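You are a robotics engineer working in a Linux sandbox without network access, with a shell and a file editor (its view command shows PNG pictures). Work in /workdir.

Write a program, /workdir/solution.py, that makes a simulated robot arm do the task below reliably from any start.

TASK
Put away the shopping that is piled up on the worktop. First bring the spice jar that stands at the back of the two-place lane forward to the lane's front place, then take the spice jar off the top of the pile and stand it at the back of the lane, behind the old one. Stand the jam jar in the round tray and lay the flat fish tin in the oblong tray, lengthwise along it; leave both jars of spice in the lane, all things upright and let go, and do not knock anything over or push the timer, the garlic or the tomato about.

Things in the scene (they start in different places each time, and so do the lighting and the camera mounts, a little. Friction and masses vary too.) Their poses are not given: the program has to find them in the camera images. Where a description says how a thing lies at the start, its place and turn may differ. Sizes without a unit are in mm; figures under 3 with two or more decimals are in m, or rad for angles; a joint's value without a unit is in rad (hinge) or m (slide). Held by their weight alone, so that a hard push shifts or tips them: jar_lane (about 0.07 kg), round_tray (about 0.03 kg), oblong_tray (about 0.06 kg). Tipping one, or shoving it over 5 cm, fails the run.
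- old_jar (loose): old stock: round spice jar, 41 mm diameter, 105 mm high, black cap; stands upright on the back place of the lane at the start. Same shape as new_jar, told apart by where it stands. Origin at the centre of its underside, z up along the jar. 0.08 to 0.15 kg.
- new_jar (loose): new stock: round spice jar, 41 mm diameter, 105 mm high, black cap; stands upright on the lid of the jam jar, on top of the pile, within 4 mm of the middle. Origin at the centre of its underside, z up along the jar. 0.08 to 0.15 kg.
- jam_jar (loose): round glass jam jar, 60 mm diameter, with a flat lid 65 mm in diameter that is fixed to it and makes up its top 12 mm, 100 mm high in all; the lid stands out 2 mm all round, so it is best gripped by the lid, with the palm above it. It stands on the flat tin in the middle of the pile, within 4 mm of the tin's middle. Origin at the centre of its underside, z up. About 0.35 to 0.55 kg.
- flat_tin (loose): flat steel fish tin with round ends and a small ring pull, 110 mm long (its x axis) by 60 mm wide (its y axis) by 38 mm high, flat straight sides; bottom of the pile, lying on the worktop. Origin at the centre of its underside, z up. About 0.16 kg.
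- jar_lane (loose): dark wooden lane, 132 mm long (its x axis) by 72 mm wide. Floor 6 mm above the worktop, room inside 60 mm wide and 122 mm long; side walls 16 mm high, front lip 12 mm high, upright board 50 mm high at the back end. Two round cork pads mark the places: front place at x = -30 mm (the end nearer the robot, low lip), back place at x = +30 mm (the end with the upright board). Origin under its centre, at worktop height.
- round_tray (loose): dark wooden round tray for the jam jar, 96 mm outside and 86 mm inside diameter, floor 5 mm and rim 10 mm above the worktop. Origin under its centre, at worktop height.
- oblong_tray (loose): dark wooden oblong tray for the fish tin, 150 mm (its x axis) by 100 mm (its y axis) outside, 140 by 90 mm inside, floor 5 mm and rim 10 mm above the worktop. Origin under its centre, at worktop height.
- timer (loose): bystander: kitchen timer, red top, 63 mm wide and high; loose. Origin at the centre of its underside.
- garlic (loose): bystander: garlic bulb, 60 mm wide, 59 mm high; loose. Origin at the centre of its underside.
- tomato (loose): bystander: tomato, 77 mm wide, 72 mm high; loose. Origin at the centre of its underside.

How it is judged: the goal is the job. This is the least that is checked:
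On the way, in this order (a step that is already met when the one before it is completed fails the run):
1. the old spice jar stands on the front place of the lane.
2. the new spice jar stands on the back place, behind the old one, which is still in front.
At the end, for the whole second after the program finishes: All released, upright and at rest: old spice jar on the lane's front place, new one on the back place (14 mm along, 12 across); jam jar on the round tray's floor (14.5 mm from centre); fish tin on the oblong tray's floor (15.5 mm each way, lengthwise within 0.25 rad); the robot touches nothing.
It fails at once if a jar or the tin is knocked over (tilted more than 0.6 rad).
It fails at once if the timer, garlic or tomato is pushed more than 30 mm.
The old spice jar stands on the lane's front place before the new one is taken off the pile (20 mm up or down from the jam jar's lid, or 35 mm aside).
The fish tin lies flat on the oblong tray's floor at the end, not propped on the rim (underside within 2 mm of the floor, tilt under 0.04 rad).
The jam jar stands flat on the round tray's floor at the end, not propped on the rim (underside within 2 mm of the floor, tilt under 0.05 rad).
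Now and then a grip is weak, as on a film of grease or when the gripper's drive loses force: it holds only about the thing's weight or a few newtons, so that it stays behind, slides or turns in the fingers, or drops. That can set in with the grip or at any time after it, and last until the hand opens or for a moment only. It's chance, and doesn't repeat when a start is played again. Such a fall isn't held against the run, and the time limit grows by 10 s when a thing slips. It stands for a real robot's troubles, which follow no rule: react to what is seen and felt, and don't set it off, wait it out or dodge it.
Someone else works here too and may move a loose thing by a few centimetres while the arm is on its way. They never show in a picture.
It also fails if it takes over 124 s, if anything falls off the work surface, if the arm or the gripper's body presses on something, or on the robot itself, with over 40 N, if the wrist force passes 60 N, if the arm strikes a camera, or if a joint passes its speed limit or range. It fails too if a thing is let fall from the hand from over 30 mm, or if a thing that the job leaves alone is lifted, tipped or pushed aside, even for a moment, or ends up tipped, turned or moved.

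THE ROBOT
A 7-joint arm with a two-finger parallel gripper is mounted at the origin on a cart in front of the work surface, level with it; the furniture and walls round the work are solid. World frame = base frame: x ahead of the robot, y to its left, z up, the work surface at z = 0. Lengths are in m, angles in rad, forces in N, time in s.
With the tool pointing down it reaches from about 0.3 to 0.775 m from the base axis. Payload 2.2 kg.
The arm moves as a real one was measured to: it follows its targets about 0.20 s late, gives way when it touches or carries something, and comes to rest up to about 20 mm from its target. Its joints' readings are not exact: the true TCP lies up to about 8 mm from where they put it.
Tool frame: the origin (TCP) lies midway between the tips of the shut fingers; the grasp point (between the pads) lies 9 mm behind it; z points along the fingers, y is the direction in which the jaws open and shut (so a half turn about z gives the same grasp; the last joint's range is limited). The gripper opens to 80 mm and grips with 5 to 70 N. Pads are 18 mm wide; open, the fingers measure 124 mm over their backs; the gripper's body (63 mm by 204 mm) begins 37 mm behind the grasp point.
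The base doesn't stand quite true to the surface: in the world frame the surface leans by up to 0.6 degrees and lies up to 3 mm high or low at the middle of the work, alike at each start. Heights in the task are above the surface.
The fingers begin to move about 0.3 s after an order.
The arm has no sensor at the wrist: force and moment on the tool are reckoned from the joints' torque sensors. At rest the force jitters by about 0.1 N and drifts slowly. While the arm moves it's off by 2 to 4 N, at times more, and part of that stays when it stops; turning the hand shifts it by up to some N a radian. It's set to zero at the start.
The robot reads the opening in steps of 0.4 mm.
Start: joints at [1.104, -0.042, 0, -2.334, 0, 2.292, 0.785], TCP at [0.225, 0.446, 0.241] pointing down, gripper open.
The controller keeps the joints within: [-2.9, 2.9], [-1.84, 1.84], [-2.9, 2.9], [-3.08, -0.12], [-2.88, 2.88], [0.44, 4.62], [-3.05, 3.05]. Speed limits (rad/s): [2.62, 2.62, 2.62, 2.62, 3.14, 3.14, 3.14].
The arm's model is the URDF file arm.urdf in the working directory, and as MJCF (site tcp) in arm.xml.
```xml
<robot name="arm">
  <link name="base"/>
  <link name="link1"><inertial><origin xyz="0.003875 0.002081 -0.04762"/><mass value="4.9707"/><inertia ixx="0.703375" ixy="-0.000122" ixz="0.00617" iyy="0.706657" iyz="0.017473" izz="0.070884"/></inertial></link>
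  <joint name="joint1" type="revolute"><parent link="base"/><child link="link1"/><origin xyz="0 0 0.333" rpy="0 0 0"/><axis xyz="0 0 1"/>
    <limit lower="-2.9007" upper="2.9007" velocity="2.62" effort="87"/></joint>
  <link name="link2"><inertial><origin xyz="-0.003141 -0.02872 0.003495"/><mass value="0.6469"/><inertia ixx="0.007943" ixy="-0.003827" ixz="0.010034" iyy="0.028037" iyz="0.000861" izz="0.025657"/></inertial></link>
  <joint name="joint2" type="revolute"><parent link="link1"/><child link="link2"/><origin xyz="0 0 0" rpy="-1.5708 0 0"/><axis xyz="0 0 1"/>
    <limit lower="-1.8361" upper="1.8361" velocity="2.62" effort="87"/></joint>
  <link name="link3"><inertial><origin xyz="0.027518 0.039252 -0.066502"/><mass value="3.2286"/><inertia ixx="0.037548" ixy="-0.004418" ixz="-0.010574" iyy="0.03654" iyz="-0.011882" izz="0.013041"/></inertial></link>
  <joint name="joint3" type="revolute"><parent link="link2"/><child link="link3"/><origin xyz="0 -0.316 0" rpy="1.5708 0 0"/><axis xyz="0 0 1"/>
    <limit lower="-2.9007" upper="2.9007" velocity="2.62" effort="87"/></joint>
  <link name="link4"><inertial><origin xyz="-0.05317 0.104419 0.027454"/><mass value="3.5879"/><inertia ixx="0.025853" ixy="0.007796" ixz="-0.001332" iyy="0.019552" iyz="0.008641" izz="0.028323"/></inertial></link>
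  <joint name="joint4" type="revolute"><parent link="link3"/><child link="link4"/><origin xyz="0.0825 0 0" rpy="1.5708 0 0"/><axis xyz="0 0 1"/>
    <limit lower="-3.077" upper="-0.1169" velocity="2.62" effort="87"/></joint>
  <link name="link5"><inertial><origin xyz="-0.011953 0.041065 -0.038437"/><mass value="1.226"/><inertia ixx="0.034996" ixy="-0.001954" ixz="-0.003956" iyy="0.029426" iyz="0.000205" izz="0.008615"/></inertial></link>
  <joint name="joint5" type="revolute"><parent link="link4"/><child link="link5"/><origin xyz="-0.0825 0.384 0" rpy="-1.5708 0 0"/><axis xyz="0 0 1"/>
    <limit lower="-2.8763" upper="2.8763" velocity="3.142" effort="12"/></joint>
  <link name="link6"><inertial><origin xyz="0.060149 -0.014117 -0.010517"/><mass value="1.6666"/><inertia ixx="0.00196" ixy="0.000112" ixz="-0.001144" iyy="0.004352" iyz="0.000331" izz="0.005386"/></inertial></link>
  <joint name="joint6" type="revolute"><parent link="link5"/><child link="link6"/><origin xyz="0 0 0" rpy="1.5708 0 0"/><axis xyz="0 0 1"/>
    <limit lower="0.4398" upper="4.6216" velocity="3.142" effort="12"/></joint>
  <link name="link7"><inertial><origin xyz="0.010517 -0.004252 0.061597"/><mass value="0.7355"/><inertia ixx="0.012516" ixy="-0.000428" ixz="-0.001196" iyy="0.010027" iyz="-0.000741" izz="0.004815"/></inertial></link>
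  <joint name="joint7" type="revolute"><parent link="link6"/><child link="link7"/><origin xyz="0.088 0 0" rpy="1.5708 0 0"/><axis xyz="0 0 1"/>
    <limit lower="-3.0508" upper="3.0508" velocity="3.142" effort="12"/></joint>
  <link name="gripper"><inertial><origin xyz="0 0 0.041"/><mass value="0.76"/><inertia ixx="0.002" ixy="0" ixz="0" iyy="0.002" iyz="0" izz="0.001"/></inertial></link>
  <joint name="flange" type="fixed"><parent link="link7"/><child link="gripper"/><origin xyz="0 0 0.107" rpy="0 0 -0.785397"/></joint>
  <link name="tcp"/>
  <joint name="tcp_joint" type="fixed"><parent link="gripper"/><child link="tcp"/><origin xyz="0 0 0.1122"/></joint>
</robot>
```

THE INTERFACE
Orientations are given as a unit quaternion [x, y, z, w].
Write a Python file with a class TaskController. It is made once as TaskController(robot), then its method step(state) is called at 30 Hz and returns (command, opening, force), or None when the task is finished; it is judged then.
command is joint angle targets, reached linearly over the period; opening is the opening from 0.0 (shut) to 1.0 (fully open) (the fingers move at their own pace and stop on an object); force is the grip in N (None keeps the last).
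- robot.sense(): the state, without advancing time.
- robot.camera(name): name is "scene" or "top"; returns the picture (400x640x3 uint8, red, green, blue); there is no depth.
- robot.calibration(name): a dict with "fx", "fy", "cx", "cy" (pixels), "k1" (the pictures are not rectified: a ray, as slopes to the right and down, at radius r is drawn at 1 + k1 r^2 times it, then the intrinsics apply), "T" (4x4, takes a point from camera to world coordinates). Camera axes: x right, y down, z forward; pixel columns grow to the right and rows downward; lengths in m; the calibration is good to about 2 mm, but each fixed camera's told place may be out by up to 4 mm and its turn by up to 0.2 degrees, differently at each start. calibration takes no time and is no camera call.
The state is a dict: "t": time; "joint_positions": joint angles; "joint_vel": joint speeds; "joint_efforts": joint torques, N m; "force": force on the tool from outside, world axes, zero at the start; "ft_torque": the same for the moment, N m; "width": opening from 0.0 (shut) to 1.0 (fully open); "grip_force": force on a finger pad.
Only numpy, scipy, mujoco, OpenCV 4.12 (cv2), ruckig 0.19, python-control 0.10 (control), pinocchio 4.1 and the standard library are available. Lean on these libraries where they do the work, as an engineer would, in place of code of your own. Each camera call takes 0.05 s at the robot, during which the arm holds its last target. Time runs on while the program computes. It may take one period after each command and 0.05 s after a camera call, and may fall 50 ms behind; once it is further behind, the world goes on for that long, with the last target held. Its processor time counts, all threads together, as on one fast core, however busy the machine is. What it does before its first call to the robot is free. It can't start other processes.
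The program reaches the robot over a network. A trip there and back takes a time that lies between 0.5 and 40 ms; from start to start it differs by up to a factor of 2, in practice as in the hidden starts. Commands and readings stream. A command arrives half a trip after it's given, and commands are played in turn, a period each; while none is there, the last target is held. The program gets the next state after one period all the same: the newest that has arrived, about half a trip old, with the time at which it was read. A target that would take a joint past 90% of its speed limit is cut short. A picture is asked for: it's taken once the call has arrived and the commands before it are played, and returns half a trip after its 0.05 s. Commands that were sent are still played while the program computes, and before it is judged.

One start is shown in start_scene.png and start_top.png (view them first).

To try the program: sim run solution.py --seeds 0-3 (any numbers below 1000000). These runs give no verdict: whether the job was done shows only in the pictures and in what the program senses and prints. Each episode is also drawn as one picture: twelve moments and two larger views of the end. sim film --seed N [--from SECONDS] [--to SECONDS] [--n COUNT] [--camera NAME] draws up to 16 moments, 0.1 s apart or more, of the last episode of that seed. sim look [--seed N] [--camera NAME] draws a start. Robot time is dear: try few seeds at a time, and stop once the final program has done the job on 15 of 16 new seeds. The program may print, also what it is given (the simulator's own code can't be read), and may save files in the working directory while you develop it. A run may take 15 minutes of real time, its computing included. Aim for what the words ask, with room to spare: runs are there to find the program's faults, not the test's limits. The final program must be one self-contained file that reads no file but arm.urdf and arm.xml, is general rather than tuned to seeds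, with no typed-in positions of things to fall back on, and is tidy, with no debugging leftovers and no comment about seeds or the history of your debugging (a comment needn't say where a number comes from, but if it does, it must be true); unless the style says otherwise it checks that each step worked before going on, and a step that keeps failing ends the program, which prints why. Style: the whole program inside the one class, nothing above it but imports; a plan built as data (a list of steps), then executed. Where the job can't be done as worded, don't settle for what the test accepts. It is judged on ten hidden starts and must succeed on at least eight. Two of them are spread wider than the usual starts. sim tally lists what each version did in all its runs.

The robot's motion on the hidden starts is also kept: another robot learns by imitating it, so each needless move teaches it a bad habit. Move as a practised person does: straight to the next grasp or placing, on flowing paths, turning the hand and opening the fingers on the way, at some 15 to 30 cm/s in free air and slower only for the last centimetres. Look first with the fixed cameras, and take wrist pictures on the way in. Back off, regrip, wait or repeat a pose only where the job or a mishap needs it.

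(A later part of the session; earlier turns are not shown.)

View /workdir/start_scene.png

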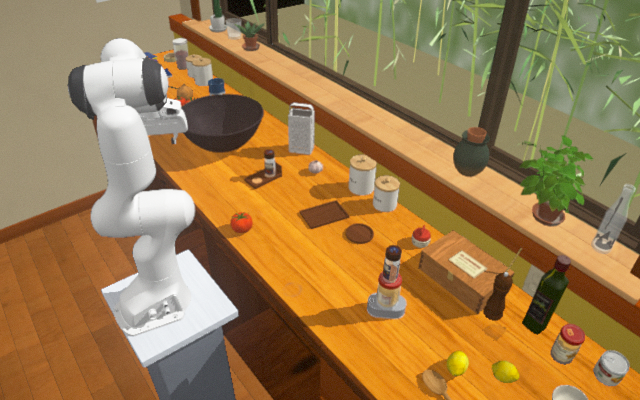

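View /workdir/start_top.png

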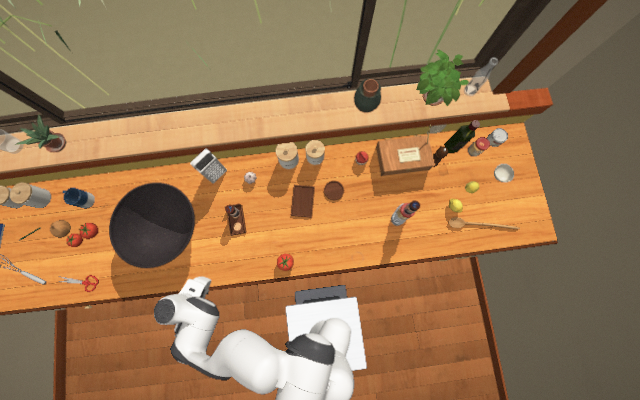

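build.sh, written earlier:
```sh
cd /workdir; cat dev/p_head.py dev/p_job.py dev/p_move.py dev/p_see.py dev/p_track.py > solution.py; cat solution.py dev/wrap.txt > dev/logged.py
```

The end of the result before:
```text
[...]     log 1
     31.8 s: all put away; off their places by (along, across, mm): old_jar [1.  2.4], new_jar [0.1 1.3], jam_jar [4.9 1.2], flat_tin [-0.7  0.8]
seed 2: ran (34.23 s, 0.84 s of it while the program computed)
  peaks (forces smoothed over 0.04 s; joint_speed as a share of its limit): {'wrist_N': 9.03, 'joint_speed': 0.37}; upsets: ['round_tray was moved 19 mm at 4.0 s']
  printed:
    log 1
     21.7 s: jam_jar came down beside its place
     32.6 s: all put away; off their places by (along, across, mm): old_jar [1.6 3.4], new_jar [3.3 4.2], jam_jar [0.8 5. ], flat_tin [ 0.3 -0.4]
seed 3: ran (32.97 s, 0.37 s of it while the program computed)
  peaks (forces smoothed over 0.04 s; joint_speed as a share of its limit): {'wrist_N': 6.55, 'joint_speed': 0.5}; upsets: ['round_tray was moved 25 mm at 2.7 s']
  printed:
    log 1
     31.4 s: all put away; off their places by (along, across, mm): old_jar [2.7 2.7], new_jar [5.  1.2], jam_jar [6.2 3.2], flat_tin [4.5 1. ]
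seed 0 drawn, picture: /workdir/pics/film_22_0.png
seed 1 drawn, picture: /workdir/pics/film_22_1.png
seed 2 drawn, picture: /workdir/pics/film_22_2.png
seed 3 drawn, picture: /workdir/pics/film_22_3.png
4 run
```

```bash
cd /workdir; rm runs/r1.pkl; sed -i "s/k = len(os.listdir('runs'))/k = os.urandom(2).hex()/" dev/wrap.txt; sh dev/build.sh; sim run dev/logged.py --seeds 2-5
```

```text
seed 2: ran (37.48 s, 0.4 s of it while the program computed)
  peaks (forces smoothed over 0.04 s; joint_speed as a share of its limit): {'wrist_N': 11.72, 'joint_speed': 0.31}; upsets: ['round_tray was moved 19 mm at 3.8 s']
  printed:
    log cd02
     35.9 s: all put away; off their places by (along, across, mm): old_jar [1.8 3.8], new_jar [3.4 4.4], jam_jar [4.4 2.6], flat_tin [1.3 0.2]
seed 3: ran (33.02 s, 0.42 s of it while the program computed)
  peaks (forces smoothed over 0.04 s; joint_speed as a share of its limit): {'wrist_N': 7.44, 'joint_speed': 0.5}; upsets: ['round_tray was moved 25 mm at 2.8 s']
  printed:
    log e393
     31.6 s: all put away; off their places by (along, across, mm): old_jar [3.7 2.5], new_jar [5.2 1. ], jam_jar [6.2 3.5], flat_tin [2.8 1. ]
seed 4: ran (33.28 s, 0.48 s of it while the program computed)
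  peaks (forces smoothed over 0.04 s; joint_speed as a share of its limit): {'wrist_N': 8.45, 'joint_speed': 0.37}
  printed:
    log 2b7a
     10.7 s: new_jar: slipping in the fingers, putting it down
     31.7 s: all put away; off their places by (along, across, mm): old_jar [0.8 5.8], new_jar [1.4 3.4], jam_jar [6.9 1.6], flat_tin [3.1 0.5]
seed 5: ran (44.08 s, 0.46 s of it while the program computed)
  peaks (forces smoothed over 0.04 s; joint_speed as a share of its limit): {'wrist_N': 18.98, 'joint_speed': 0.44}
  printed:
    log 55cb
      5.3 s: old_jar: slipping in the fingers, putting it down
      8.3 s: old_jar: slipping in the fingers, putting it down
     30.1 s: flat_tin: the fingers came down on something
     33.0 s: flat_tin: the fingers came down on something
     35.9 s: flat_tin: the fingers came down on something
     38.7 s: flat_tin: the fingers came down on something
     41.5 s: flat_tin: the fingers came down on something
     42.8 s: stopped: flat_tin is not in its place after 5 tries
seed 2 drawn, picture: /workdir/pics/film_26_2.png
seed 3 drawn, picture: /workdir/pics/film_26_3.png
seed 4 drawn, picture: /workdir/pics/film_26_4.png
seed 5 drawn, picture: /workdir/pics/film_26_5.png
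4 run
```

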